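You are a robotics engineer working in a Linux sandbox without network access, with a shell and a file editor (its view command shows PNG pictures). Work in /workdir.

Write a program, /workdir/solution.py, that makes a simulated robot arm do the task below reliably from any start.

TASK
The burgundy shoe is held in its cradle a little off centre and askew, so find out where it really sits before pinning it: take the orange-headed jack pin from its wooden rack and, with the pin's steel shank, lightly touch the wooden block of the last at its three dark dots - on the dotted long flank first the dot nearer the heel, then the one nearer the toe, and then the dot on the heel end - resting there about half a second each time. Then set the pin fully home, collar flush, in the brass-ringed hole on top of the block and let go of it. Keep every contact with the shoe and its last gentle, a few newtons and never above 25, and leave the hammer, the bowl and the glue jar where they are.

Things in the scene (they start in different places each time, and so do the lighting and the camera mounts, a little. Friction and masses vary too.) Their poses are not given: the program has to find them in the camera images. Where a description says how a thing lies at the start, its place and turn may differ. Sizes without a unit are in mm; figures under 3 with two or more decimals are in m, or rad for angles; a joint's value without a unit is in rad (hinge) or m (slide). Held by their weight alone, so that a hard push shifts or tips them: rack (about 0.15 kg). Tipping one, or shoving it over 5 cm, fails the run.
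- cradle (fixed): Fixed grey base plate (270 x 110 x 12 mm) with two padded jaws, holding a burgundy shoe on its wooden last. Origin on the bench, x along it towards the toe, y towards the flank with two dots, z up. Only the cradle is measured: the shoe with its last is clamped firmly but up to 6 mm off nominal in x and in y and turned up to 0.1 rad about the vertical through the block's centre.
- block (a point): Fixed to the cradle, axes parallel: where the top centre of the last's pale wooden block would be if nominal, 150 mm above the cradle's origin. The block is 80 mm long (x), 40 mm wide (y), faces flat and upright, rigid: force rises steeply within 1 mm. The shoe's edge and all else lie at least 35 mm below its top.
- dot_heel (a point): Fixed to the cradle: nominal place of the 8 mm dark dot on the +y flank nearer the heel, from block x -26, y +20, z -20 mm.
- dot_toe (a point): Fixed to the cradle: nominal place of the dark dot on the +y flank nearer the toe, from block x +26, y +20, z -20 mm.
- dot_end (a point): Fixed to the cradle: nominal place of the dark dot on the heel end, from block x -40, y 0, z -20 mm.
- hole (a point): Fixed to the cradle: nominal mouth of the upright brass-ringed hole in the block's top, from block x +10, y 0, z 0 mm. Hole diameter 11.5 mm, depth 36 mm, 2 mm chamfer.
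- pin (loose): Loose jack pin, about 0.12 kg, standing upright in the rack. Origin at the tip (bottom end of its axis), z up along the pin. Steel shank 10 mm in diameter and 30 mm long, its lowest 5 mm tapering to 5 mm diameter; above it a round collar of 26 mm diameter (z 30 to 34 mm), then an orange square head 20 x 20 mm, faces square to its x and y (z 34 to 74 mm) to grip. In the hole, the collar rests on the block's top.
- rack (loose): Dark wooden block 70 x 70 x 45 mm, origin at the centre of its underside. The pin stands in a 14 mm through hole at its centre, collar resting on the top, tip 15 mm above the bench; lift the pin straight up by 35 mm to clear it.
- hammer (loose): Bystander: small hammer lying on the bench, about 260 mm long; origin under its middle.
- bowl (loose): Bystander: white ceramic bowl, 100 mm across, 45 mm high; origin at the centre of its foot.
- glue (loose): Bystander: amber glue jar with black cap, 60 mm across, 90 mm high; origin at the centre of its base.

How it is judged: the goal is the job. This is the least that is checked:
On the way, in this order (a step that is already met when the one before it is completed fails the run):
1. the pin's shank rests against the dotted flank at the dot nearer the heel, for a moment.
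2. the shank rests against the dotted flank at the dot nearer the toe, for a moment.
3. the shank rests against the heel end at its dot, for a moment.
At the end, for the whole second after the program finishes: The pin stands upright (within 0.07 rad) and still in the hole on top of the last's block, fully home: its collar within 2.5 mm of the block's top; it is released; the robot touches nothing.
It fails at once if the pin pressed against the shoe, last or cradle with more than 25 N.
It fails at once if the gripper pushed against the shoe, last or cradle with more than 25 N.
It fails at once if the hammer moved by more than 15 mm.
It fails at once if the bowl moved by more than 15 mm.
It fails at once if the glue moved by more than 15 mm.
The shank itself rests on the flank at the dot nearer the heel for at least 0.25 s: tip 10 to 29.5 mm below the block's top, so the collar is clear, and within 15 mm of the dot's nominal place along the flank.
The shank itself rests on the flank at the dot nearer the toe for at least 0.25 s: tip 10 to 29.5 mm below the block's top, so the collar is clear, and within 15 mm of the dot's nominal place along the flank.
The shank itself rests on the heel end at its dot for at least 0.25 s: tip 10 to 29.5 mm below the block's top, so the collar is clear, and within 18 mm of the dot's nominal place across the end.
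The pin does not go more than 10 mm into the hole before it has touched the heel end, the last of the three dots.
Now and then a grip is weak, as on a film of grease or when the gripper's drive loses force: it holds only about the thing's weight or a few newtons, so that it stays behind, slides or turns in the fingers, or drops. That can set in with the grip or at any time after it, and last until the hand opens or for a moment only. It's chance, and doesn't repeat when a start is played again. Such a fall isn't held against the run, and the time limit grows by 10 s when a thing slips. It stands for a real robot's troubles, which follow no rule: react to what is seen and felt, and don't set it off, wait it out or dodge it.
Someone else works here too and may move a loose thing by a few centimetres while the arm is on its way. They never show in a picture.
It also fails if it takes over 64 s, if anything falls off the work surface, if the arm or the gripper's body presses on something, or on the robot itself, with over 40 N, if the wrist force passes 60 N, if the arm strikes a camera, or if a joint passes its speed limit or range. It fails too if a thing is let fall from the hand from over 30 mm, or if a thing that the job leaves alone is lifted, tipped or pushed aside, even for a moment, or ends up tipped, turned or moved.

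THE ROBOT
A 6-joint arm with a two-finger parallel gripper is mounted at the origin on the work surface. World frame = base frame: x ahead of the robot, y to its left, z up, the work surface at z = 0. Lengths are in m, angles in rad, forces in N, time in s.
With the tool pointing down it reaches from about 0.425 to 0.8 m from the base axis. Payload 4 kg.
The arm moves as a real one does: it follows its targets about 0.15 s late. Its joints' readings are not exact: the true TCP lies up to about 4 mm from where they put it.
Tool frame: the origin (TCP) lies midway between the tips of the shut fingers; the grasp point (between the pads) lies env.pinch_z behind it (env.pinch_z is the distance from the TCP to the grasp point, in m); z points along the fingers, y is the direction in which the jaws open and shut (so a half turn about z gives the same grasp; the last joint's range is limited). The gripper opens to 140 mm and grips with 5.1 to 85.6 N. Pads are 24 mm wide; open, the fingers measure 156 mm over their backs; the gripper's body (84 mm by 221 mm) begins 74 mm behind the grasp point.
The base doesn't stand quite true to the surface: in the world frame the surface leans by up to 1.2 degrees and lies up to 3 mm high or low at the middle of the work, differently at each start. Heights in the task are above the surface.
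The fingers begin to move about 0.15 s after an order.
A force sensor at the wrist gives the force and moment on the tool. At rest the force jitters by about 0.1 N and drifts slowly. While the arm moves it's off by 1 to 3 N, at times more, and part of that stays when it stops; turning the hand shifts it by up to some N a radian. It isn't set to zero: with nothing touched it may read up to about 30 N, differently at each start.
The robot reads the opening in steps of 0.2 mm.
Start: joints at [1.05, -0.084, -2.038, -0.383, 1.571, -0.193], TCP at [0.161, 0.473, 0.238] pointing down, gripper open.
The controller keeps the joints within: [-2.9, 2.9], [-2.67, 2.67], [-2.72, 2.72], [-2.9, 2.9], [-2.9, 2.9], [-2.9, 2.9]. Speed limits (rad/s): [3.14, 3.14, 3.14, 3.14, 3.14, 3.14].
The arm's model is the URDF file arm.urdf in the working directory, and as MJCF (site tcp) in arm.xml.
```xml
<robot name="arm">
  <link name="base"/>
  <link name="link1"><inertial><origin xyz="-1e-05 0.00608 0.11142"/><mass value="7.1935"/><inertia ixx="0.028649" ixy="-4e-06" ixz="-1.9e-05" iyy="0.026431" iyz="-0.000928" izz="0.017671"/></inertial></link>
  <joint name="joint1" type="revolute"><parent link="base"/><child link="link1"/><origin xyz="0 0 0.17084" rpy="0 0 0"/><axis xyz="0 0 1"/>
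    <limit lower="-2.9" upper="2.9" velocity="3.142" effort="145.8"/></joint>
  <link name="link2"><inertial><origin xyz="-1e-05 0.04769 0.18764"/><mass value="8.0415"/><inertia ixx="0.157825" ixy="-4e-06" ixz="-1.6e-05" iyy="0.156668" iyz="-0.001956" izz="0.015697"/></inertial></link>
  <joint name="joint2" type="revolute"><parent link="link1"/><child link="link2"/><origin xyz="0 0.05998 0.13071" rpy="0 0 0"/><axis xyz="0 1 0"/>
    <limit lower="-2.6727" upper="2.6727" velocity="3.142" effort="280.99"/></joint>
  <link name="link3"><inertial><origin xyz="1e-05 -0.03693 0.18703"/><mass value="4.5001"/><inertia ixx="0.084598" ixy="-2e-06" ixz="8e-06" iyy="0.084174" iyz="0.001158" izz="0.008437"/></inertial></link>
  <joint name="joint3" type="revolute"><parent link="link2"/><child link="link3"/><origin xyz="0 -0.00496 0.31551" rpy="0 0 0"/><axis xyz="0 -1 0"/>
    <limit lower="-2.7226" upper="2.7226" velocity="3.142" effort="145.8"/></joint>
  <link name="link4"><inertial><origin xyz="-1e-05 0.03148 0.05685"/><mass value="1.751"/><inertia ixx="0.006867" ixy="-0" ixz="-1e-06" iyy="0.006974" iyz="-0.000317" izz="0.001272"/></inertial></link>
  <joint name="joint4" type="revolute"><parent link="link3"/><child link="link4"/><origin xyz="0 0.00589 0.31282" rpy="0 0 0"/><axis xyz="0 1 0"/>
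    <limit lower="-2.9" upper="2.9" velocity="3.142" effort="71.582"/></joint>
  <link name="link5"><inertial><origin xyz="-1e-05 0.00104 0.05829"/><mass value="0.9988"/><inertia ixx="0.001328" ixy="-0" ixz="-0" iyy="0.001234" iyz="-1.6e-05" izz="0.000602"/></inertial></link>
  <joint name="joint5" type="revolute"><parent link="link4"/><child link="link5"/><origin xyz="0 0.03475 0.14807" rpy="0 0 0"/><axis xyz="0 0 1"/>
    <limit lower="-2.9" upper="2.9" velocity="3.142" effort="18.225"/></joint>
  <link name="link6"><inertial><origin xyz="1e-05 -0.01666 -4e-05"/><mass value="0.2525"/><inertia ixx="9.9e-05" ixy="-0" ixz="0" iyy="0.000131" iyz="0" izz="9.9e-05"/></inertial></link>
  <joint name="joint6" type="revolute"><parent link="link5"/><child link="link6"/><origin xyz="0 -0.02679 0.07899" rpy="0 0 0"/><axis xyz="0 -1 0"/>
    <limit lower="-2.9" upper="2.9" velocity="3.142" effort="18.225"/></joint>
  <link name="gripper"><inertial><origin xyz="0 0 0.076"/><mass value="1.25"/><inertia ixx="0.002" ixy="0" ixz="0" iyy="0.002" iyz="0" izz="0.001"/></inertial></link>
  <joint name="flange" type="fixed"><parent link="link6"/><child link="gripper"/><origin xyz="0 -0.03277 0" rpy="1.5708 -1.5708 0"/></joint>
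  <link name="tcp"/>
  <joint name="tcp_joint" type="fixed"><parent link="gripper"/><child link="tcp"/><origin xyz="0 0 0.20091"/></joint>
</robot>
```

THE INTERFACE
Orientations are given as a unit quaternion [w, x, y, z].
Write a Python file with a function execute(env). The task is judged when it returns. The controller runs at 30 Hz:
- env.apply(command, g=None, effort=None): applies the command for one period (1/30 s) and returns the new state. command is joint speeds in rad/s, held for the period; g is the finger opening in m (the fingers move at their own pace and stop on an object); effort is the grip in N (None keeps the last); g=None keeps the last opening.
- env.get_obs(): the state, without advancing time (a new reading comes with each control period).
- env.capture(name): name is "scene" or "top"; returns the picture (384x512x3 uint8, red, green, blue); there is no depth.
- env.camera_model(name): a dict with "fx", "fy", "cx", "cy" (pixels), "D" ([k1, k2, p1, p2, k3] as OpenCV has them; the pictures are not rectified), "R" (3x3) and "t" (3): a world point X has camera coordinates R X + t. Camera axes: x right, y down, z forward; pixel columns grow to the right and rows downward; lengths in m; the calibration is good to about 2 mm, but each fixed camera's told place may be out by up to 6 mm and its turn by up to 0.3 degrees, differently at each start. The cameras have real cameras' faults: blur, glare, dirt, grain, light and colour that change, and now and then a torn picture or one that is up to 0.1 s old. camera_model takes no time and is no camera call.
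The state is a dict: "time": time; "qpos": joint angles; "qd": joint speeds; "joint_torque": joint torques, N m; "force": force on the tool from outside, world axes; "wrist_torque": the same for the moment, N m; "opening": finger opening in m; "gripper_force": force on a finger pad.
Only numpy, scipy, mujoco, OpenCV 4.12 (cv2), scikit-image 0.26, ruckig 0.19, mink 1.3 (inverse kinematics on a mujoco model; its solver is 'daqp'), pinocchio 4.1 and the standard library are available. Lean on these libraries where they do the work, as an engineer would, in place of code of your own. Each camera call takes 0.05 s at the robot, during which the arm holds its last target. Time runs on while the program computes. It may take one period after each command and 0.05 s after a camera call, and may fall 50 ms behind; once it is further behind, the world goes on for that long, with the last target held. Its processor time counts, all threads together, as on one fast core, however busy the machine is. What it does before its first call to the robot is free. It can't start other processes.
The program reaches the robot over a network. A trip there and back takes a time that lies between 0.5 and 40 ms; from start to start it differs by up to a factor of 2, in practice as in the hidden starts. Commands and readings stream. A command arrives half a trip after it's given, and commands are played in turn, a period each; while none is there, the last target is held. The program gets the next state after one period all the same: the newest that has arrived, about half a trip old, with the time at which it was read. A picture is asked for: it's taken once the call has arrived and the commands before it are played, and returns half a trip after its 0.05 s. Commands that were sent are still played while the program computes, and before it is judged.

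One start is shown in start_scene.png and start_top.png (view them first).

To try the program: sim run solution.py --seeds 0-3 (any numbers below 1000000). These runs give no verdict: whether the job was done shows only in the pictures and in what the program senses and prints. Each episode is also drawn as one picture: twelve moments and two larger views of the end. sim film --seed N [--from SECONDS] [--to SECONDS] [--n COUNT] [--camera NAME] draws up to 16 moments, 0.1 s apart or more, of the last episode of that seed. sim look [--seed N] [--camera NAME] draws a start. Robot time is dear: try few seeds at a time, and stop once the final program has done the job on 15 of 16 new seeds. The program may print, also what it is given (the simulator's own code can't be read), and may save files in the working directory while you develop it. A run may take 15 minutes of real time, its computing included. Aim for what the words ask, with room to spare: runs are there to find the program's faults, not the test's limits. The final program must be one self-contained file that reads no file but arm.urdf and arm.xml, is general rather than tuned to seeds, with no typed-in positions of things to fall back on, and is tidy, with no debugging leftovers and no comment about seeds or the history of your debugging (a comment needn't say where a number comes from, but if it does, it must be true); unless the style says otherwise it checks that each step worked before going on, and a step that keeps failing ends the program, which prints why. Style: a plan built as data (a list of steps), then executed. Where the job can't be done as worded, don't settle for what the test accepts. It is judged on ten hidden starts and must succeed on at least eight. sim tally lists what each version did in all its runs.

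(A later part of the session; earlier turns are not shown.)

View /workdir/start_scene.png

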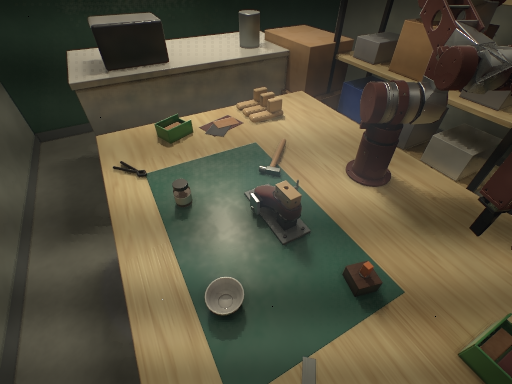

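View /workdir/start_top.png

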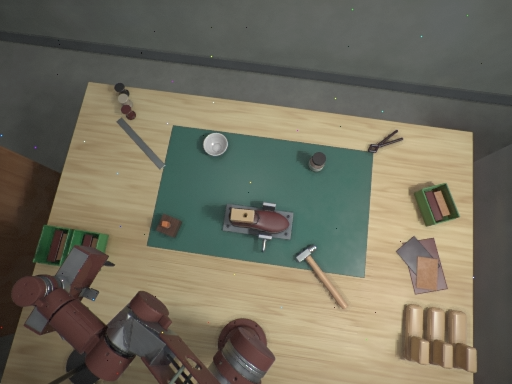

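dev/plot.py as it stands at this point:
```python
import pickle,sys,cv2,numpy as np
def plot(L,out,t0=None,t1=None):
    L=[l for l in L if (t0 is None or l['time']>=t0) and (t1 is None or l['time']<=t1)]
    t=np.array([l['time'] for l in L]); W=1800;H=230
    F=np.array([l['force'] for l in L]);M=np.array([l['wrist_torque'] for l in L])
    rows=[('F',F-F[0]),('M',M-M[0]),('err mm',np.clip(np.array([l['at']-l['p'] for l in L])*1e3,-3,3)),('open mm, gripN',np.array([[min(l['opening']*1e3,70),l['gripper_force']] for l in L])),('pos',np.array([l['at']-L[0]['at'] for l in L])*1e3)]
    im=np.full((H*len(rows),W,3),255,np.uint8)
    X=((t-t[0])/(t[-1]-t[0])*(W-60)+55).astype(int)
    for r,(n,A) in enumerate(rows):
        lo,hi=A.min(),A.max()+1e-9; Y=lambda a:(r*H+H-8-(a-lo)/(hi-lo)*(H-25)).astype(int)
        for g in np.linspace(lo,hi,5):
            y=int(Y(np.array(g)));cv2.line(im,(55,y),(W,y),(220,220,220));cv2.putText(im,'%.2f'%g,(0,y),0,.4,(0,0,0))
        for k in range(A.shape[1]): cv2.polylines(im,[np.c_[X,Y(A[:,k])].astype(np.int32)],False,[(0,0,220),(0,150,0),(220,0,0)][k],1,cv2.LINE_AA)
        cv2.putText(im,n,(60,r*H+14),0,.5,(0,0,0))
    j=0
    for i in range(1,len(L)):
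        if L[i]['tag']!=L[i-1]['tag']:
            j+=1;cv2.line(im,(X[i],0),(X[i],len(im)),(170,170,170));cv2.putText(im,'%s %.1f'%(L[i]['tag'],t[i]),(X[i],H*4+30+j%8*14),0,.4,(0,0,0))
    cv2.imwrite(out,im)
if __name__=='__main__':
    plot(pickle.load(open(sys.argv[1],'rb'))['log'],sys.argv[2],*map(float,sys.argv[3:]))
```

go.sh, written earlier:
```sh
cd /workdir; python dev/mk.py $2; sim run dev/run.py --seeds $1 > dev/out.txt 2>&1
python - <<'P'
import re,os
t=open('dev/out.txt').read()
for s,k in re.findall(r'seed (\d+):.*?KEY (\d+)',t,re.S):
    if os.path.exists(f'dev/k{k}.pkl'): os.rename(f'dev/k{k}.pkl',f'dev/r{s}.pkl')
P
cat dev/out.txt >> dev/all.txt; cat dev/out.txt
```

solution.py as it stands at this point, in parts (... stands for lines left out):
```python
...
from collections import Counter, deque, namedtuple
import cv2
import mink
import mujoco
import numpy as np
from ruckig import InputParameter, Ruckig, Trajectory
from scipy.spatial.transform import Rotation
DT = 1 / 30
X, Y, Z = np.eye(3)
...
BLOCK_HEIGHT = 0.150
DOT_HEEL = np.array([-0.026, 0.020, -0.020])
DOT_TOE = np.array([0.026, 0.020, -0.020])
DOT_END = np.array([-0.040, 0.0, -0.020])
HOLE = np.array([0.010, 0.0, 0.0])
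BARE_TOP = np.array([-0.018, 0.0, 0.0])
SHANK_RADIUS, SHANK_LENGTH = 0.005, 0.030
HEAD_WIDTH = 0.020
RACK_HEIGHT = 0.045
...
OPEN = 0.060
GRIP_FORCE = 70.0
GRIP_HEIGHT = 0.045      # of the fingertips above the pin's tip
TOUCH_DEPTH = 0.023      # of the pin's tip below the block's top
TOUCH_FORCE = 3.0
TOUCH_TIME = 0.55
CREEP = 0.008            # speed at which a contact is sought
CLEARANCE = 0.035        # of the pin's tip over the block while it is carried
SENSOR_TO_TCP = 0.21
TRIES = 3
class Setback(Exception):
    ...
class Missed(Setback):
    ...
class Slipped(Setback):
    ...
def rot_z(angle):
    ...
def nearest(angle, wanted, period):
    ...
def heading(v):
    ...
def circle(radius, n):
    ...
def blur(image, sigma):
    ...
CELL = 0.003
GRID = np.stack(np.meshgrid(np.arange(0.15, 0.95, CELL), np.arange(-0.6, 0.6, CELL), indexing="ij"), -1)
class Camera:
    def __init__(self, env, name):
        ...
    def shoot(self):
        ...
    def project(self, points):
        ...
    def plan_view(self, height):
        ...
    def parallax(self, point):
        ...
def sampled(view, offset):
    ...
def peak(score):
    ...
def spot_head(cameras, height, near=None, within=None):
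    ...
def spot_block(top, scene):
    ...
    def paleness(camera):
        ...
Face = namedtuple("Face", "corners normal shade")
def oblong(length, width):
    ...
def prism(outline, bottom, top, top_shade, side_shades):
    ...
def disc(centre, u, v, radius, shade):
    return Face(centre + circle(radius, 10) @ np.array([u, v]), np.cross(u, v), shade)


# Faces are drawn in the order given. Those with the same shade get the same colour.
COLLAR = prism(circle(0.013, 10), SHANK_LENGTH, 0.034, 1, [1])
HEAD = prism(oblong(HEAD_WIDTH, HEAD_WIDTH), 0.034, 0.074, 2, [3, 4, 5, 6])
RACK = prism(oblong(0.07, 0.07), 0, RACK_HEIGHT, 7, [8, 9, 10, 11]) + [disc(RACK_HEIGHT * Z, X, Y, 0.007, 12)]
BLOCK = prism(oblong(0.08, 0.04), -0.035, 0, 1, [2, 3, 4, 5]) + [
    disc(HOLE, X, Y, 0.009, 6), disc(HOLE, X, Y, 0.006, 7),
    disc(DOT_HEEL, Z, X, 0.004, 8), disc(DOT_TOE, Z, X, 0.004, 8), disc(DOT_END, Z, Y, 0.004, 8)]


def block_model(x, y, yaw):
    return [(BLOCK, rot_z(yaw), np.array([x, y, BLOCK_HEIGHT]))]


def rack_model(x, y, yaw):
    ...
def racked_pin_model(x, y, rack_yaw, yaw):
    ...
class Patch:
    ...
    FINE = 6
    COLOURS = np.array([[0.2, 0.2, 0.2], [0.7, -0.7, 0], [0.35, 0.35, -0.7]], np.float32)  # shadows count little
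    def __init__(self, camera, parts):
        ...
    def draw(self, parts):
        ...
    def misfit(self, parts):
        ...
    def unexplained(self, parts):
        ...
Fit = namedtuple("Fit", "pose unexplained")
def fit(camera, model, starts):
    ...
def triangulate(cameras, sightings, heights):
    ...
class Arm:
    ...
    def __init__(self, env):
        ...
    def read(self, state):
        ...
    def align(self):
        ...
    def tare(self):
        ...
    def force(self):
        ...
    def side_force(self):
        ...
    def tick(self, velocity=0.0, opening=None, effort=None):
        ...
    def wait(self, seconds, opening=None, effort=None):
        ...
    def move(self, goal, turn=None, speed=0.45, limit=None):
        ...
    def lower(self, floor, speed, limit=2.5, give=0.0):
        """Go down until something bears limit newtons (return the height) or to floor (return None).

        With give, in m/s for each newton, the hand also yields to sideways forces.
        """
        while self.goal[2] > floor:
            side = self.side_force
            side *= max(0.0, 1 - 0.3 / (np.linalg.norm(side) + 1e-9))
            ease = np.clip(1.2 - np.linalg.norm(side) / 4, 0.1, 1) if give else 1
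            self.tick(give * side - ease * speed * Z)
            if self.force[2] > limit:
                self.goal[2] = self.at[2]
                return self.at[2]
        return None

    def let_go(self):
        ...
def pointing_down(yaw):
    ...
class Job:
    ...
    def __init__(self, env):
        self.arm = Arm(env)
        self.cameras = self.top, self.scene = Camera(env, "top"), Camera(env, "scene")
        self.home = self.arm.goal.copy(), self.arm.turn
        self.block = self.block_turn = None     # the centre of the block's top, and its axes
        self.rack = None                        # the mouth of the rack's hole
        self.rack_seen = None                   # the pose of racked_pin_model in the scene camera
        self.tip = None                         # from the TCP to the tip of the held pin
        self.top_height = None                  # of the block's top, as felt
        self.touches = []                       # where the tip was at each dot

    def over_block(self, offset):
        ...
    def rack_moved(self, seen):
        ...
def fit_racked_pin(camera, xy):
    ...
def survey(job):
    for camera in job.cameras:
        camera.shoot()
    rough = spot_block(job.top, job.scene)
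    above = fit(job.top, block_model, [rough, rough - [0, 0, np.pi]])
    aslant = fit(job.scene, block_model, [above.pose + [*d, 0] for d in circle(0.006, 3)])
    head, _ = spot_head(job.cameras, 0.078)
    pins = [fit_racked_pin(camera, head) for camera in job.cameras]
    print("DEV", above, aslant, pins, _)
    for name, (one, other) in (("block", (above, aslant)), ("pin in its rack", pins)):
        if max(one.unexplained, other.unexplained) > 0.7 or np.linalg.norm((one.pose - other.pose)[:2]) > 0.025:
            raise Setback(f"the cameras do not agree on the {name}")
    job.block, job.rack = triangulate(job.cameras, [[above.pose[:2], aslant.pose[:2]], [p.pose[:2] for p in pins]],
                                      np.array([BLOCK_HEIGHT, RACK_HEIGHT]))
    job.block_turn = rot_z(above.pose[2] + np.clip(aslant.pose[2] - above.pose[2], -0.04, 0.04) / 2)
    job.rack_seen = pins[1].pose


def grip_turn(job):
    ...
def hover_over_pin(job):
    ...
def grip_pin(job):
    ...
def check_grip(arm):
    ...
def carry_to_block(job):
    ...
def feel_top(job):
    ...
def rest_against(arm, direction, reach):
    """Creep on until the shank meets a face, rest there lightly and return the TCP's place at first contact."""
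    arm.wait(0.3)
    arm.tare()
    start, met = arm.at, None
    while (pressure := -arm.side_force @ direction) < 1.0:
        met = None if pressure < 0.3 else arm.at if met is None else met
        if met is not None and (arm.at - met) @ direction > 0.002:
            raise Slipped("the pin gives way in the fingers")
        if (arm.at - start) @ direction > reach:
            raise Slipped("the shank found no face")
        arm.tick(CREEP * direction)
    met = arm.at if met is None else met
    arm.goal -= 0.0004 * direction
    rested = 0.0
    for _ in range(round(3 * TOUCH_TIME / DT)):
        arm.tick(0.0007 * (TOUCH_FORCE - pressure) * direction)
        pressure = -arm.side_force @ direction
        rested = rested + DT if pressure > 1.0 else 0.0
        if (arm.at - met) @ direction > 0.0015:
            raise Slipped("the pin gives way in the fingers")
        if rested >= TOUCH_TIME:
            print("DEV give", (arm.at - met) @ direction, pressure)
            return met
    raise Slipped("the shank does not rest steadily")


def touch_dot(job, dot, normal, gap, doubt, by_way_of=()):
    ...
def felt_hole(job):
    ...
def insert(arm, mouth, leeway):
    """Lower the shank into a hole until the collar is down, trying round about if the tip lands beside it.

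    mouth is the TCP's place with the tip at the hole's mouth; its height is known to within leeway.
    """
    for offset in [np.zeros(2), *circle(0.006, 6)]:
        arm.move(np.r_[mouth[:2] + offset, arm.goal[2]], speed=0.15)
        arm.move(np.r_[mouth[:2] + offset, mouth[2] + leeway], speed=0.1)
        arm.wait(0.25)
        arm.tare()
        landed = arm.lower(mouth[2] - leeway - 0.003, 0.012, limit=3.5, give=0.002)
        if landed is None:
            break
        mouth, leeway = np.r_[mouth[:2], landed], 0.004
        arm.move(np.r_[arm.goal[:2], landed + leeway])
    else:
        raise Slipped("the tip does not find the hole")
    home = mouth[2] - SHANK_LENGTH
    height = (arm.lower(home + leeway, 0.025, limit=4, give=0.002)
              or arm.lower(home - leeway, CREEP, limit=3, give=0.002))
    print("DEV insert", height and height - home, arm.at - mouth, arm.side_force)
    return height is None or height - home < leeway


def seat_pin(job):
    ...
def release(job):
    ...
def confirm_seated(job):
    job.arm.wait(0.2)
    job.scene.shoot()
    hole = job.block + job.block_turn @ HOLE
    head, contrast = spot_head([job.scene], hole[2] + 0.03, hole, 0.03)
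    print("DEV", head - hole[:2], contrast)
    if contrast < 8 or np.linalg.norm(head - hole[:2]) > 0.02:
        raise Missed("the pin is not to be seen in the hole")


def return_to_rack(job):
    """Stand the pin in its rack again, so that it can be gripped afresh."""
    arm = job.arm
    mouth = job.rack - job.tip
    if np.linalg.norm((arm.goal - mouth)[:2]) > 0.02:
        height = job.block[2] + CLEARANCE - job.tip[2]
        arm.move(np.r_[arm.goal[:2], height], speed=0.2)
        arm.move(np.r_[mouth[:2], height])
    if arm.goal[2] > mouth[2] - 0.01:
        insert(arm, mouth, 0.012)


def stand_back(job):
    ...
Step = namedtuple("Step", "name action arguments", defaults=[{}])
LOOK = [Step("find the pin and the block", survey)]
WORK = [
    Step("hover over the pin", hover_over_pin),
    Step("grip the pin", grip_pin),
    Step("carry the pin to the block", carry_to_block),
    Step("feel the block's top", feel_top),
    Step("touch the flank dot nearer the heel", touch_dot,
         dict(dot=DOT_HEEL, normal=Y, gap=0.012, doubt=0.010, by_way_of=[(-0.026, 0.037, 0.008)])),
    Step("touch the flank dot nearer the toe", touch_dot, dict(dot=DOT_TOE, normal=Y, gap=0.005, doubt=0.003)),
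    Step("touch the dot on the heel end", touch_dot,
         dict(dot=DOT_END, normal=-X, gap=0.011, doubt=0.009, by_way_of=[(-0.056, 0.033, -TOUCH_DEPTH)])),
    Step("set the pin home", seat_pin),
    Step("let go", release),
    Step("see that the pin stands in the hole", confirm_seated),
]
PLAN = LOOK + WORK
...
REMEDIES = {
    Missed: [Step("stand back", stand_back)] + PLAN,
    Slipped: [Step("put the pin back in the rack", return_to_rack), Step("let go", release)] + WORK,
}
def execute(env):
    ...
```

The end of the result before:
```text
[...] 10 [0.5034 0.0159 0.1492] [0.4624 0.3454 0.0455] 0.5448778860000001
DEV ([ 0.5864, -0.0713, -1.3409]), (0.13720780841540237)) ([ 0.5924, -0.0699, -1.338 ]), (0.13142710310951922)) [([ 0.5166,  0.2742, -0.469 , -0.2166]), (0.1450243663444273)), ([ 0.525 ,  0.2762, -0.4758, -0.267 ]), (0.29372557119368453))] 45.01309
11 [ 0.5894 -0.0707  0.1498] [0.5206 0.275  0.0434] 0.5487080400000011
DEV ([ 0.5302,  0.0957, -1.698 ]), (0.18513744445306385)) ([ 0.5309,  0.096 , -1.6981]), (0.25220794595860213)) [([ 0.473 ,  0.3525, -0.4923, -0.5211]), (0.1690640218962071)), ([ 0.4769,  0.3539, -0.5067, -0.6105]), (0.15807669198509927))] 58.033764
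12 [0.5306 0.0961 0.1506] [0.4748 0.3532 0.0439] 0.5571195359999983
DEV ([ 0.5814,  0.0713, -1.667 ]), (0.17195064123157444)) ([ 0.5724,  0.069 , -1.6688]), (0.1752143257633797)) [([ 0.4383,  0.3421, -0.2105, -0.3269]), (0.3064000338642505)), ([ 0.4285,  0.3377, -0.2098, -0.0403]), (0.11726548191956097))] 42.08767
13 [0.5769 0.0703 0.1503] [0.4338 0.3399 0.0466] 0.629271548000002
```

```bash
cd /workdir; sed -i 's|cat dev/out.txt$|sed "s/np.float64//g;s/Fit(pose=array//g;s/unexplained=//g" dev/out.txt|' dev/go.sh; bash dev/go.sh 0-3
```

```text
seed 0: ran (35.1 s, 1.58 s of it while the program computed)
  peaks (forces smoothed over 0.04 s; joint_speed as a share of its limit): {'wrist_N': 8.96, 'joint_speed': 0.4}
  printed:
    KEY 5486761
    DEV ([ 0.5157, -0.1583, -1.7991]), (0.12111039617100337)) ([ 0.5042, -0.1634, -1.7835]), (0.17407104116540775)) [([0.4871, 0.1764, 0.3093, 0.4683]), (0.133714058862789)), ([0.473 , 0.169 , 0.3312, 0.4543]), (0.185308667358493))] 45.403423
      0.0 s  done: find the pin and the block
    DEV ([0.4731, 0.1692, 0.3248, 0.4418]), (0.19678402789172833)) [0.468 0.174] 49.49171
      2.8 s  done: hover over the pin
    DEV gap 0.002350999999999999 1.1903776967060744
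      6.9 s  done: grip the pin
      9.5 s  done: carry the pin to the block
    DEV top -0.001099284616483065
     12.4 s  done: feel the block's top
    DEV give 0.0001804661174608829 4.117557770135881
    DEV surprise -0.0005851757073963608
     16.7 s  done: touch the flank dot nearer the heel
    DEV give 0.00026336751315818454 4.932758346940155
    DEV surprise -0.00021864015924483182
     19.4 s  done: touch the flank dot nearer the toe
    DEV give 0.0002120232999339253 5.167713005256688
    DEV surprise -0.0015859397186631266
     23.6 s  done: touch the dot on the heel end
    DEV yaw -0.004203957967360283
    DEV insert -0.0002841235459289104 [ 0.0003 -0.0008 -0.0303] [-2.4704  1.9758  0.    ]
     27.6 s  done: set the pin home
     28.7 s  done: let go
    DEV [-0.0117 -0.0173] 57.56635
     28.9 s  could not see that the pin stands in the hole: the pin is not to be seen in the hole
     32.0 s  done: stand back
    DEV ([ 0.516 , -0.1583, -1.8014]), (0.2326188896859992)) ([ 0.5051, -0.1595, -1.7963]), (0.3476177816475121)) [([ 0.3518, -0.186 ,  0.2521,  0.8521]), (0.9434652736253045)), ([ 0.3455, -0.1745,  0.2142,  0.2503]), (0.7594925342345865))] 10.384539
     32.0 s  could not find the pin and the block: the cameras do not agree on the pin in its rack
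    DEV ([ 0.516 , -0.1579, -1.8014]), (0.2349200734860557)) ([ 0.505 , -0.1599, -1.7935]), (0.33845643244444185)) [([ 0.6905, -0.1286, -0.5921, -0.3332]), (0.8186669226964771)), ([ 0.7022, -0.1247,  0.3743,  0.8549]), (0.6055088377097959))] 9.482377
     32.0 s  could not find the pin and the block: the cameras do not agree on the pin in its rack
    DEV ([ 0.5159, -0.1583, -1.8012]), (0.23178606943747573)) ([ 0.505 , -0.1599, -1.7949]), (0.34853712886033117)) [([ 0.3512, -0.1851,  0.2757,  0.6145]), (0.9574811200552341)), ([ 0.3455, -0.1743,  0.4242,  0.2382]), (0.835984497408834))] 9.80034
     32.0 s  could not find the pin and the block: the cameras do not agree on the pin in its rack
    Giving up: 'find the pin and the block' failed 3 times.
seed 1: ran (29.05 s, 0.79 s of it while the program computed)
  peaks (forces smoothed over 0.04 s; joint_speed as a share of its limit): {'wrist_N': 12.4, 'joint_speed': 0.38}
  printed:
    KEY 5459521
    DEV ([ 0.426 ,  0.0642, -1.2832]), (0.15591889787408192)) ([ 0.4344,  0.0597, -1.276 ]), (0.2806911483924949)) [([0.3738, 0.3016, 0.2675, 0.223 ]), (0.18049444762865105)), ([0.3803, 0.2939, 0.2712, 0.2037]), (0.274045728459363))] 34.34687
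      0.0 s  done: find the pin and the block
    DEV ([0.3809, 0.2942, 0.2588, 0.1574]), (0.28134502897500707)) [0.375 0.291] 60.500393
      2.6 s  done: hover over the pin
    DEV gap 0.012549999999999995 1.0471747342007185
      6.4 s  done: grip the pin
      8.8 s  done: carry the pin to the block
    DEV top 0.005271659472217416
     10.9 s  done: feel the block's top
    DEV give 0.0001901819973376399 5.189946855519013
    DEV surprise -0.0006993305994991611
     15.3 s  done: touch the flank dot nearer the heel
    DEV give 0.0002841704771275056 5.389248400727221
    DEV surprise -0.0003118919119669731
     18.0 s  done: touch the flank dot nearer the toe
    DEV give 0.00023182495572426922 5.609936804267769
    DEV surprise -0.002022555700672712
     22.2 s  done: touch the dot on the heel end
    DEV yaw -0.00598708314366192
    DEV insert -7.932997455437074e-05 [ 0.0008 -0.0005 -0.0301] [-4.6458  1.0472  0.    ]
     26.2 s  done: set the pin home
     27.4 s  done: let go
    DEV [-0.0063 -0.0136] 63.873604
     27.6 s  done: see that the pin stands in the hole
seed 2: ran (30.04 s, 0.66 s of it while the program computed)
  peaks (forces smoothed over 0.04 s; joint_speed as a share of its limit): {'wrist_N': 5.32, 'joint_speed': 0.28}
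  printed:
    KEY 5500148
    DEV ([ 0.598 , -0.0203, -1.8504]), (0.15271654687368358)) ([ 0.5913, -0.0102, -1.8438]), (0.14412280202934324)) [([0.5269, 0.2918, 0.0331, 0.0139]), (0.27491215846154643)), ([0.5176, 0.2933, 0.0668, 0.0199]), (0.1356114267203983))] 50.039165
      0.0 s  done: find the pin and the block
    DEV ([ 0.5179,  0.2933,  0.0658, -0.0231]), (0.17841565037333368)) [0.519 0.3  ] 52.260277
      2.8 s  done: hover over the pin
    DEV gap 0.011465 0.7078517673306307
      6.5 s  done: grip the pin
      9.1 s  done: carry the pin to the block
    DEV top 0.00127312141610475
     11.7 s  done: feel the block's top
    DEV give 0.00018104795726291205 4.110265379928085
    DEV surprise -0.0012997124964445998
     16.2 s  done: touch the flank dot nearer the heel
    DEV give 0.0001729873812984907 4.5382073474524125
    DEV surprise 0.0002631444464721202
     18.9 s  done: touch the flank dot nearer the toe
    DEV give 0.00022052490050562609 4.849488704544384
    DEV surprise -0.0028118018768015355
     23.2 s  done: touch the dot on the heel end
    DEV yaw 0.005056152740698039
    DEV insert -0.00039668011156454575 [ 0.0006 -0.0007 -0.0304] [-2.0955  0.9428  0.    ]
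     27.2 s  done: set the pin home
     28.4 s  done: let go
    DEV [-0.005 -0.01 ] 85.24242
     28.6 s  done: see that the pin stands in the hole
seed 3: ran (31.06 s, 0.77 s of it while the program computed)
  peaks (forces smoothed over 0.04 s; joint_speed as a share of its limit): {'wrist_N': 7.4, 'joint_speed': 0.28}
  printed:
    KEY 5248259
    DEV ([ 0.5144,  0.0352, -1.5317]), (0.14435083109042635)) ([ 0.5164,  0.0433, -1.5463]), (0.1562927295817171)) [([ 0.4774,  0.3741, -0.0923,  0.0362]), (0.24576648418963812)), ([ 0.479 ,  0.3795, -0.1114,  0.1438]), (0.12870204037805383))] 48.906837
      0.0 s  done: find the pin and the block
    DEV ([ 0.479 ,  0.3794, -0.1102,  0.1571]), (0.13283236245964386)) [0.483 0.381] 56.983105
      2.7 s  done: hover over the pin
    DEV gap 0.003653 0.7510288289466094
      6.9 s  done: grip the pin
      9.5 s  done: carry the pin to the block
    DEV top -0.00043883297364219476
     12.5 s  done: feel the block's top
    DEV give 0.0002581579900125694 3.7313319564995675
    DEV surprise -0.0030180553150381847
     17.2 s  done: touch the flank dot nearer the heel
    DEV give 0.0003371474465105933 4.3696851223353725
    DEV surprise 2.4828284447579033e-05
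     20.0 s  done: touch the flank dot nearer the toe
    DEV give 0.00027371742592114946 4.777758104985869
    DEV surprise -0.0014248865375531582
     24.1 s  done: touch the dot on the heel end
    DEV yaw 0.0004771048091425367
    DEV insert -0.0001870833366685587 [ 0.0009 -0.0005 -0.0302] [-1.9832  0.5525  0.    ]
     28.2 s  done: set the pin home
     29.4 s  done: let go
    DEV [-0.0055 -0.003 ] 103.3057
     29.6 s  done: see that the pin stands in the hole
seed 0 drawn, picture: /workdir/pics/film_20_0.png
seed 1 drawn, picture: /workdir/pics/film_20_1.png
seed 2 drawn, picture: /workdir/pics/film_20_2.png
seed 3 drawn, picture: /workdir/pics/film_20_3.png
4 run
```

```bash
cd /workdir; python dev/plot.py dev/r1.pkl dev/a.png 3 28
```

View /workdir/dev/a.png

View /workdir/pics/film_20_1.png

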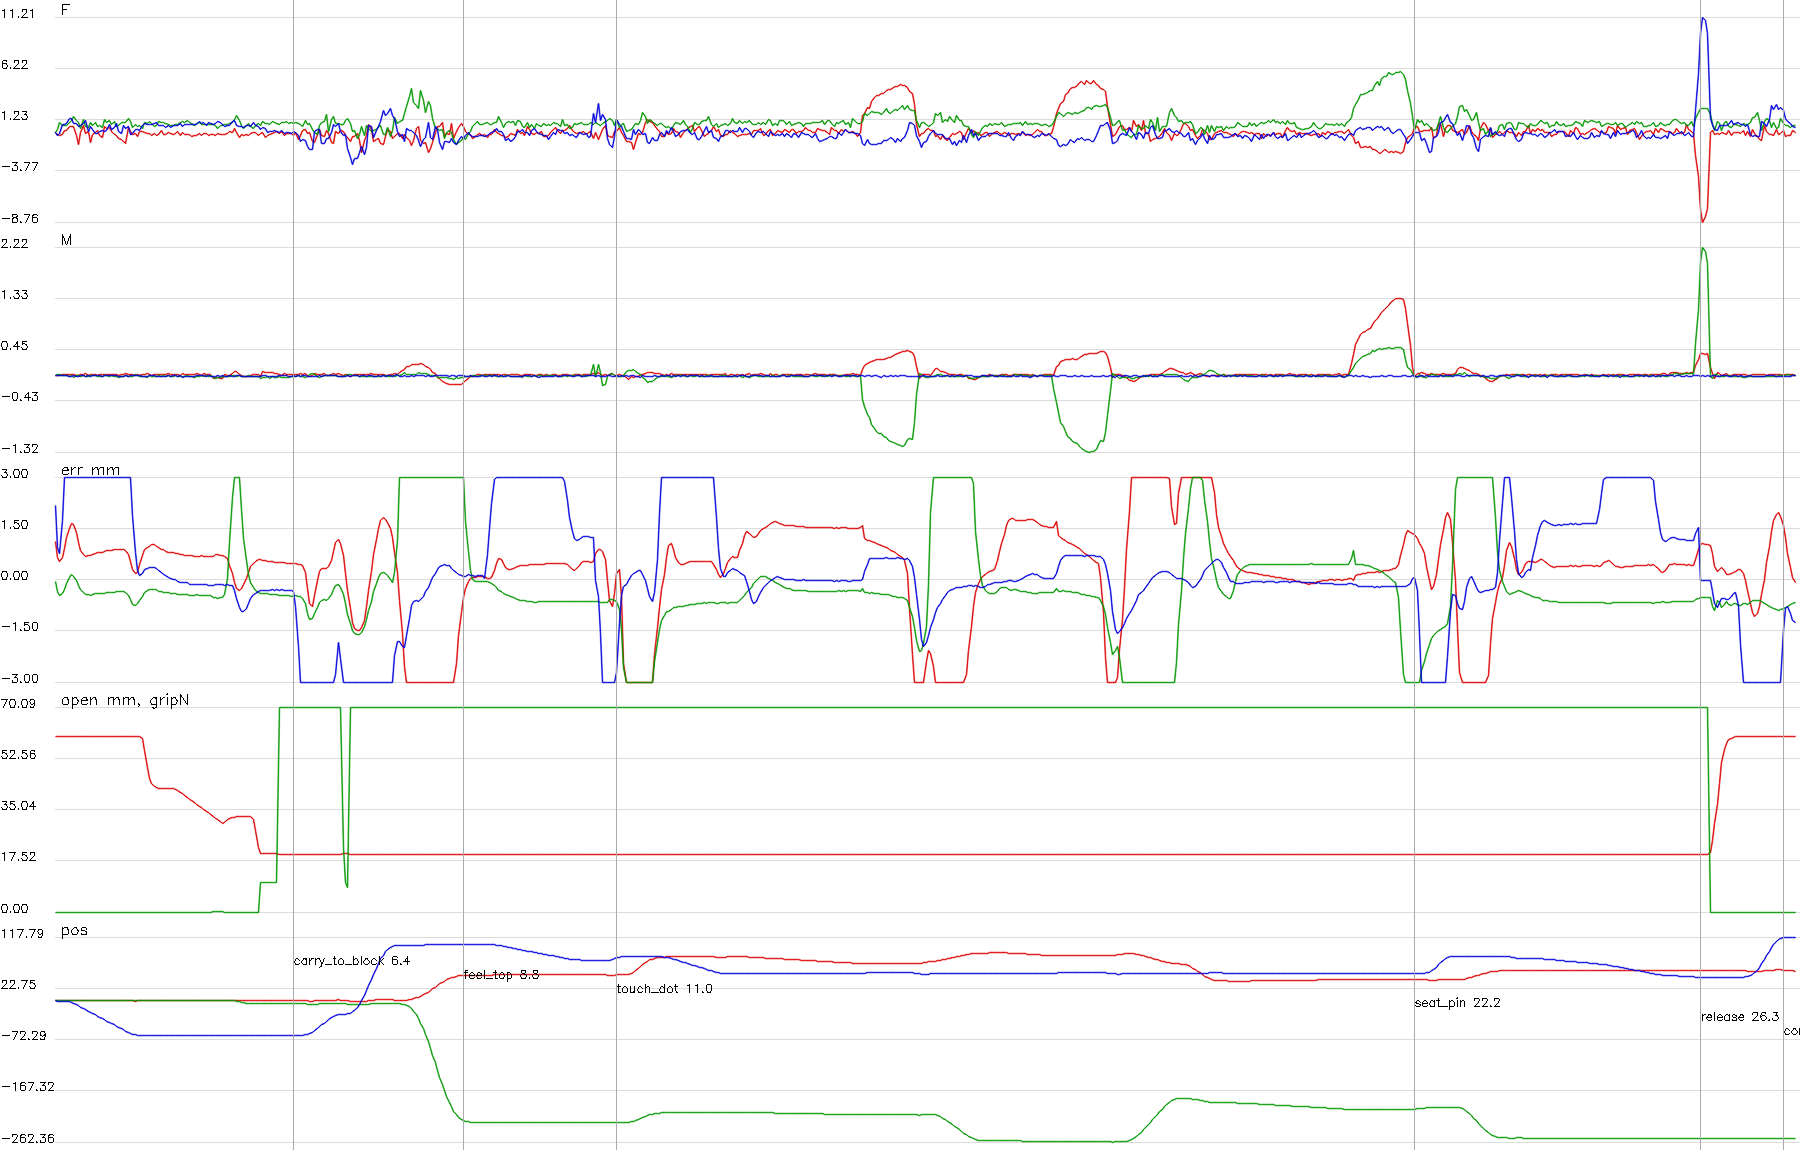

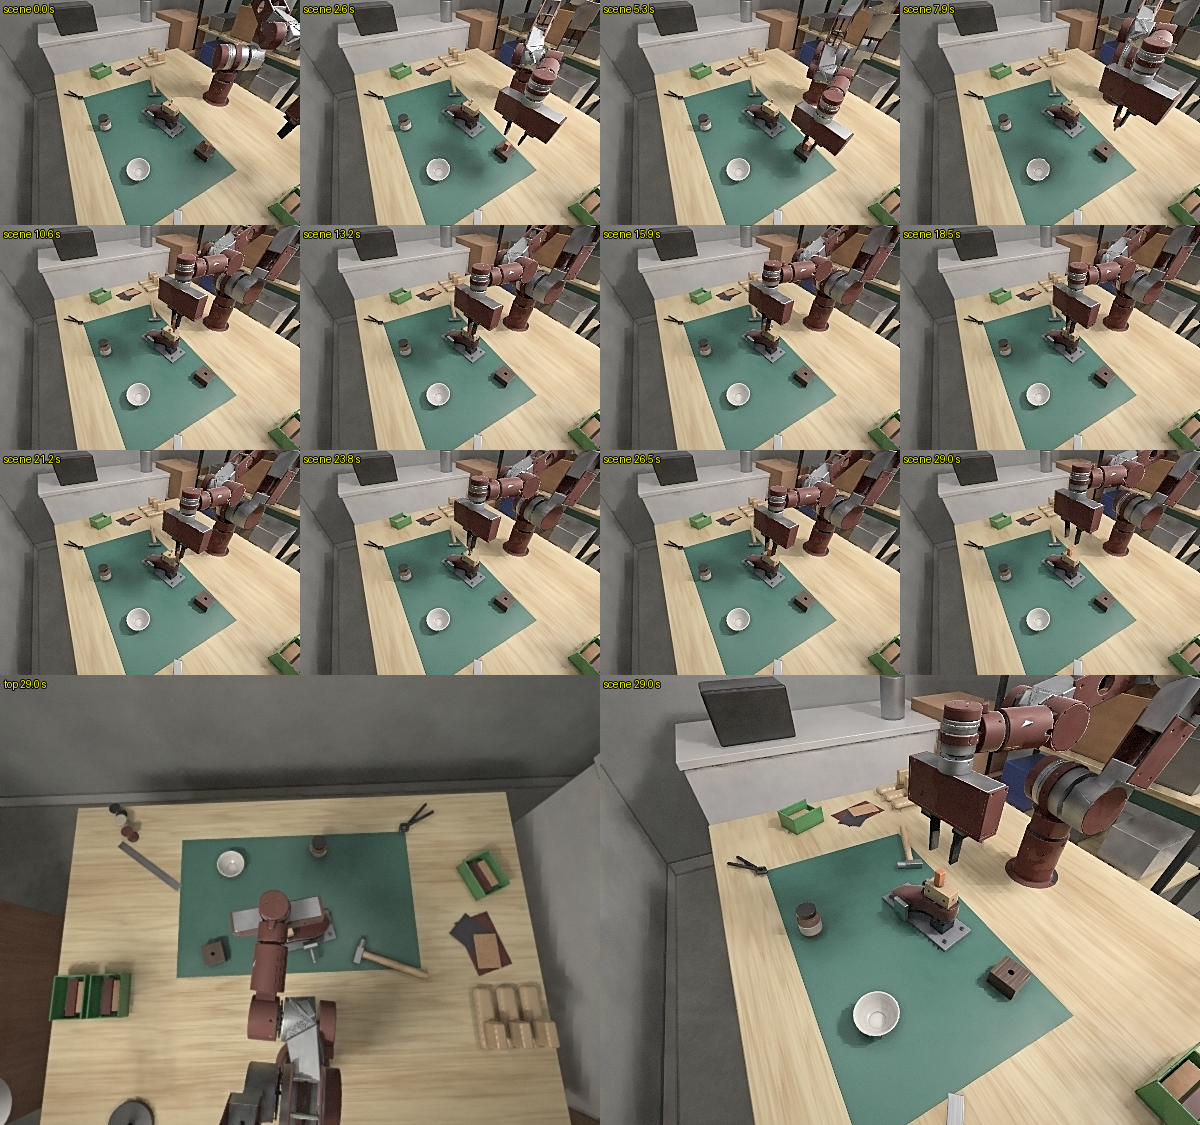

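```bash
cd /workdir; python - <<'E'
s=open('solution.py').read()
def rep(a,b):
    global s
    assert s.count(a)==1,a
    s=s.replace(a,b)
rep("arm.goal -= 0.0004 * direction","arm.goal -= 0.0006 * direction")
rep("arm.tick(0.0007 * (TOUCH_FORCE","arm.tick(0.0011 * (TOUCH_FORCE")
rep("self.goal[2] = self.at[2]\n","self.goal[2] = self.at[2] + 0.0005\n")
rep("arm.lower(home - leeway, CREEP, limit=3, give=0.002)","arm.lower(home - leeway, 0.005, limit=2, give=0.002)")
rep("    job.rack_seen = pins[1].pose\n","    job.block_seen, job.rack_seen = aslant.pose, pins[1].pose\n")
rep("        self.rack = None   ","        self.block_seen = None                  # the pose of block_model in the scene camera\n        self.rack = None   ")
a=s.index("    hole = job.block + job.block_turn @ HOLE"); b=s.index("def return_to_rack")
s=s[:a]+'''    block = block_model(*job.block_seen)
    hole = block[0][1] @ HOLE + block[0][2]

    def model(x, y, yaw):
        return block + [(COLLAR + HEAD, rot_z(yaw), np.array([x, y, BLOCK_HEIGHT - SHANK_LENGTH]))]

    seen = fit(job.scene, model, [[*hole[:2], heading(job.arm.turn[:, 0])]])
    _, contrast = spot_head([job.scene], BLOCK_HEIGHT + 0.035, hole, 0.012)
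    print("DEV seated", seen.pose[:2] - hole[:2], seen.unexplained, contrast)
    if contrast < 15 or np.linalg.norm(seen.pose[:2] - hole[:2]) > 0.005:
        raise Missed("the pin is not to be seen home in the hole")


'''+s[b:]
rep('''BLOCK = prism(oblong(0.08, 0.04), -0.035, 0, 1, [2, 3, 4, 5]) + [
    disc(HOLE, X, Y, 0.009, 6), disc(HOLE, X, Y, 0.006, 7),
    disc(DOT_HEEL, Z, X, 0.004, 8), disc(DOT_TOE, Z, X, 0.004, 8), disc(DOT_END, Z, Y, 0.004, 8)]''',
'''BLOCK = prism(oblong(0.08, 0.04), -0.035, 0, 7, [8, 9, 10, 11]) + [
    disc(HOLE, X, Y, 0.009, 12), disc(HOLE, X, Y, 0.006, 13),
    disc(DOT_HEEL, Z, X, 0.004, 14), disc(DOT_TOE, Z, X, 0.004, 14), disc(DOT_END, Z, Y, 0.004, 14)]''')
open('solution.py','w').write(s)
E
cat > dev/summ.py <<'E'
import pickle,sys,numpy as np
for s in sys.argv[1:]:
    L=pickle.load(open(f'/workdir/dev/r{s}.pkl','rb'))['log']
    w=[l for l in L if l['holding'] and l['gripper_force']<60]
    if w: print('weak',s,[(round(l['time'],2),l['tag'],round(l['gripper_force'],1),round(l['opening']*1e3,1)) for l in w[:8]+w[-2:]],len(w))
E
bash dev/go.sh 4-11 | grep -v "done:\|KEY\|drawn\|printed"; python dev/summ.py 4 5 6 7 8 9 10 11
```

```text
seed 4: ran (30.55 s, 0.75 s of it while the program computed)
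  peaks (forces smoothed over 0.04 s; joint_speed as a share of its limit): {'wrist_N': 4.51, 'joint_speed': 0.28}
    DEV ([ 0.6649, -0.0159, -1.7247]), (0.14686706815736714)) ([ 0.6672, -0.0167, -1.714 ]), (0.16785465993377377)) [([0.5435, 0.2998, 0.3879, 0.7646]), (0.15264334078717978)), ([0.543 , 0.3017, 0.408 , 0.717 ]), (0.1981342780138699))] 47.76892
    DEV ([0.5428, 0.3016, 0.4082, 0.7198]), (0.17866536641767106)) [0.546 0.306] 32.773083
    DEV gap 0.007775999999999998 0.8575650655646633
    DEV top -0.0007279903625121709
    DEV give 0.00015591436350852715 3.7458453373231326
    DEV surprise -0.000543063964122656
    DEV give 0.0002414095389823354 4.211477956567623
    DEV surprise -0.00020198130118952002
    DEV give 0.00022816443653873706 4.156566945732657
    DEV surprise -0.0015023713873049203
    DEV yaw -0.003885583402612136
    DEV insert 0.00020049337607941364 [ 0.0005 -0.0007 -0.0298] [-0.6575  0.3316  0.    ]
    DEV seated [0.0017 0.0006] 0.23023044629466838 99.20376
seed 5: ran (36.91 s, 1.26 s of it while the program computed)
  peaks (forces smoothed over 0.04 s; joint_speed as a share of its limit): {'wrist_N': 4.83, 'joint_speed': 0.35}
    DEV ([ 0.537 ,  0.0801, -1.7146]), (0.174657487881385)) ([ 0.5391,  0.0784, -1.6885]), (0.19997730670172886)) [([0.4143, 0.3044, 0.1498, 0.4269]), (0.16246022643637445)), ([0.4115, 0.3008, 0.1621, 0.4226]), (0.19117719860055216))] 60.28692
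    DEV ([0.4118, 0.3012, 0.1637, 0.4618]), (0.2200221767907377)) [0.408 0.297] 36.63985
    DEV gap 0.0030019999999999977 1.0974492595442937
      6.7 s  could not carry the pin to the block: the grip is weak
    DEV ([0.4118, 0.3009, 0.1636, 0.5099]), (0.24116970177716482)) [0.411 0.3  ] 34.505245
    DEV gap 0.004737999999999999 0.7540729786567504
    DEV top -0.0010424119622214345
    DEV give 0.00019993185981981393 4.159174198740175
    DEV surprise -0.0007842432220643446
    DEV give 0.00016384179740894442 3.9167910116684697
    DEV surprise 1.910738385388075e-05
    DEV give 0.00022310618435654984 4.37419344399023
    DEV surprise -0.0015219273279797449
    DEV yaw 0.0003671528582562811
    DEV insert -0.0004167651674879813 [ 0.0002  0.0002 -0.0304] [-0.4798  0.0251  0.    ]
    DEV seated [ 0.0006 -0.0008] 0.24241137211824765 64.52772
seed 6: ran (37.68 s, 1.8 s of it while the program computed)
  peaks (forces smoothed over 0.04 s; joint_speed as a share of its limit): {'wrist_N': 4.8, 'joint_speed': 0.38}
    DEV ([ 0.4832, -0.0834, -1.6029]), (0.1584508570958565)) ([ 0.4859, -0.0847, -1.5918]), (0.18935166751036706)) [([ 0.4146,  0.2497, -0.4534, -0.2161]), (0.17993318715795895)), ([ 0.4173,  0.2498, -0.4531, -0.2778]), (0.20819424876064999))] 45.411858
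    DEV ([ 0.4173,  0.2497, -0.4549, -0.2096]), (0.23586290754262632)) [0.411 0.246] 56.59784
    DEV gap 0.007341999999999998 0.42334111886219733
      6.9 s  could not carry the pin to the block: the grip is weak
    DEV ([ 0.417 ,  0.2495, -0.4545, -0.1865]), (0.26003915751301965)) [0.417 0.255] 52.462444
    DEV gap 0.008426999999999997 0.5392960383832999
    DEV top -0.0028701004488906057
    DEV give 0.0001253838574343204 3.6672319847810955
    DEV surprise -0.003085729740723013
    DEV give 0.00017220182989727853 3.984235042147265
    DEV surprise -0.0003105625660705835
    DEV give 0.00021837454726738068 4.650099057016581
    DEV surprise -0.000161325486992674
    DEV yaw -0.00597183474276286
    DEV insert 5.9158695609934364e-05 [ 0.0002  0.0001 -0.0299] [-0.5033  0.1927  0.    ]
    DEV seated [0.001  0.0004] 0.21375980472645373 87.94958
seed 7: ran (31.5 s, 1.1 s of it while the program computed)
  peaks (forces smoothed over 0.04 s; joint_speed as a share of its limit): {'wrist_N': 4.85, 'joint_speed': 0.37}
    DEV ([ 0.4742, -0.1024, -1.802 ]), (0.12207448195912267)) ([ 0.4723, -0.0978, -1.8134]), (0.1669040499785821)) [([ 0.4565,  0.1583, -0.1923, -0.1925]), (0.1751411653465752)), ([ 0.4522,  0.1599, -0.1918, -0.1573]), (0.11462241402248181))] 40.94954
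    DEV ([ 0.4522,  0.1598, -0.1931, -0.3397]), (0.13996932035989218)) [0.456 0.159] 35.789818
    DEV gap 0.011465 0.8252915699379236
    DEV top -0.001695452305386702
    DEV give 0.00021310295307606713 3.992939949239642
    DEV surprise -0.002137804356042312
    DEV give 0.00015573192353648938 3.6473411971763645
    DEV surprise -0.00029226787710228075
    DEV give 0.00027397727964445485 4.643322518881677
    DEV surprise -0.0023096202449877537
    DEV yaw -0.005619726144285853
    DEV insert -0.0005179591820284324 [ 0.0004 -0.0008 -0.0305] [-1.3883  1.2877  0.    ]
    DEV seated [ 0.0006 -0.0006] 0.18926782017593421 79.48409
seed 8: ran (30.42 s, 0.75 s of it while the program computed)
  peaks (forces smoothed over 0.04 s; joint_speed as a share of its limit): {'wrist_N': 5.11, 'joint_speed': 0.44}
    DEV ([ 0.4376, -0.0673, -1.4327]), (0.1255532191825744)) ([ 0.441 , -0.0642, -1.4507]), (0.2966524937855274)) [([ 0.3999,  0.1454, -0.2722, -0.0519]), (0.1453693504865311)), ([ 0.4031,  0.1481, -0.2778, -0.1642]), (0.2188572190707045))] 36.25066
    DEV ([ 0.4031,  0.148 , -0.2804, -0.1244]), (0.22353026849122148)) [0.408 0.159] 43.191204
    DEV gap 0.002350999999999999 -1.0420742917154482
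    DEV top -2.7070846611521038e-05
    DEV give 0.00019960376819854023 4.388328313875195
    DEV surprise -0.0008739784787457546
    DEV give 0.0001910363913249464 5.223968914234692
    DEV surprise -0.00021480760745710127
    DEV give 0.000262309800839908 4.720553291259334
    DEV surprise -0.00037176280029388166
    DEV yaw -0.004126627826458451
    DEV insert 8.34393589145832e-05 [ 0.0004 -0.0007 -0.0299] [-0.9899  0.429   0.    ]
    DEV seated [-0.0005 -0.0011] 0.32039965913264185 51.909363
seed 9: ran (30.27 s, 0.68 s of it while the program computed)
  peaks (forces smoothed over 0.04 s; joint_speed as a share of its limit): {'wrist_N': 4.42, 'joint_speed': 0.29}
    DEV ([ 0.5967, -0.0669, -1.3584]), (0.14713080401130266)) ([ 0.5877, -0.0617, -1.3705]), (0.17450874509378203)) [([ 0.5634,  0.2278, -0.0106,  0.2358]), (0.18544769405445236)), ([ 0.5552,  0.2316, -0.0121,  0.2614]), (0.1625411992747707))] 38.36606
    DEV ([ 0.5552,  0.2315, -0.0109,  0.2622]), (0.18473054082138507)) [0.552 0.231] 69.53623
    DEV gap 0.008426999999999997 1.2554071700660028
    DEV top 0.0018418911377612035
    DEV give 0.00021276402553927238 3.965948471944448
    DEV surprise -0.001156364455810267
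    DEV give 0.00017337750142706003 3.9573768359093773
    DEV surprise -9.961459182120168e-05
    DEV give 0.00015559176554302308 4.198676406530747
    DEV surprise -0.0028428743471356037
    DEV yaw -0.0019188313079705477
    DEV insert 0.00023812716121215938 [ 0.0004 -0.0007 -0.0298] [-1.5982  0.86    0.    ]
    DEV seated [ 0.0017 -0.0001] 0.1822663999046391 128.68147
seed 10: ran (30.37 s, 0.32 s of it while the program computed)
  peaks (forces smoothed over 0.04 s; joint_speed as a share of its limit): {'wrist_N': 4.94, 'joint_speed': 0.3}
    DEV ([ 0.5041,  0.0147, -1.7008]), (0.17298624505974453)) ([ 0.5029,  0.0177, -1.7065]), (0.15644781191859575)) [([0.4639, 0.3445, 0.3286, 0.558 ]), (0.12630527391421165)), ([0.4608, 0.3463, 0.3252, 0.5256]), (0.1543808346209742))] 64.88735
    DEV ([0.4607, 0.3463, 0.3242, 0.5131]), (0.1797822644403487)) [0.456 0.342] 64.13032
    DEV gap 0.006039999999999997 1.0398323709422863
    DEV top -0.0017317756049471111
    DEV give 0.00011918231538770487 3.7284079795013714
    DEV surprise -0.00023844792467402396
    DEV give 0.00015139983502868927 3.757454353326699
    DEV surprise -0.0004504630855322338
    DEV give 0.00022321275018001338 4.512396188389086
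    DEV surprise -0.0007376401280887718
    DEV yaw -0.008654452011658487
    DEV insert -0.00012623257873511928 [ 0.0004 -0.0008 -0.0301] [-1.1082  0.3608  0.    ]
    DEV seated [ 0.0018 -0.0012] 0.19709773797329408 94.988235
seed 11: ran (30.19 s, 0.6 s of it while the program computed)
  peaks (forces smoothed over 0.04 s; joint_speed as a share of its limit): {'wrist_N': 4.34, 'joint_speed': 0.3}
    DEV ([ 0.5865, -0.0715, -1.3356]), (0.15879384879415864)) ([ 0.5924, -0.0699, -1.3389]), (0.13197243975693648)) [([ 0.5169,  0.2742, -0.4683, -0.2183]), (0.13304339383923458)), ([ 0.525 ,  0.2762, -0.4767, -0.2735]), (0.2931660554428957))] 39.942223
    DEV ([ 0.5249,  0.2758, -0.4808, -0.1641]), (0.32143216486675635)) [0.522 0.276] 44.5251
    DEV gap 0.013201000000000001 0.5742221904081155
    DEV top 0.0013321347799446492
    DEV give 0.0002240583255706737 3.9587614317794295
    DEV surprise -0.002571281562675928
    DEV give 0.00023910675775373665 4.017717209064532
    DEV surprise -0.00032412738945345935
    DEV give 0.0002950073633381402 4.213592676447449
    DEV surprise -0.0020112807872265043
    DEV yaw -0.0062364980953228955
    DEV insert 0.00035392256768268515 [ 0.0004 -0.0008 -0.0296] [-0.9955  0.6316  0.    ]
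    DEV seated [0.0007 0.0012] 0.19230162877025955 115.63997
8 run
```

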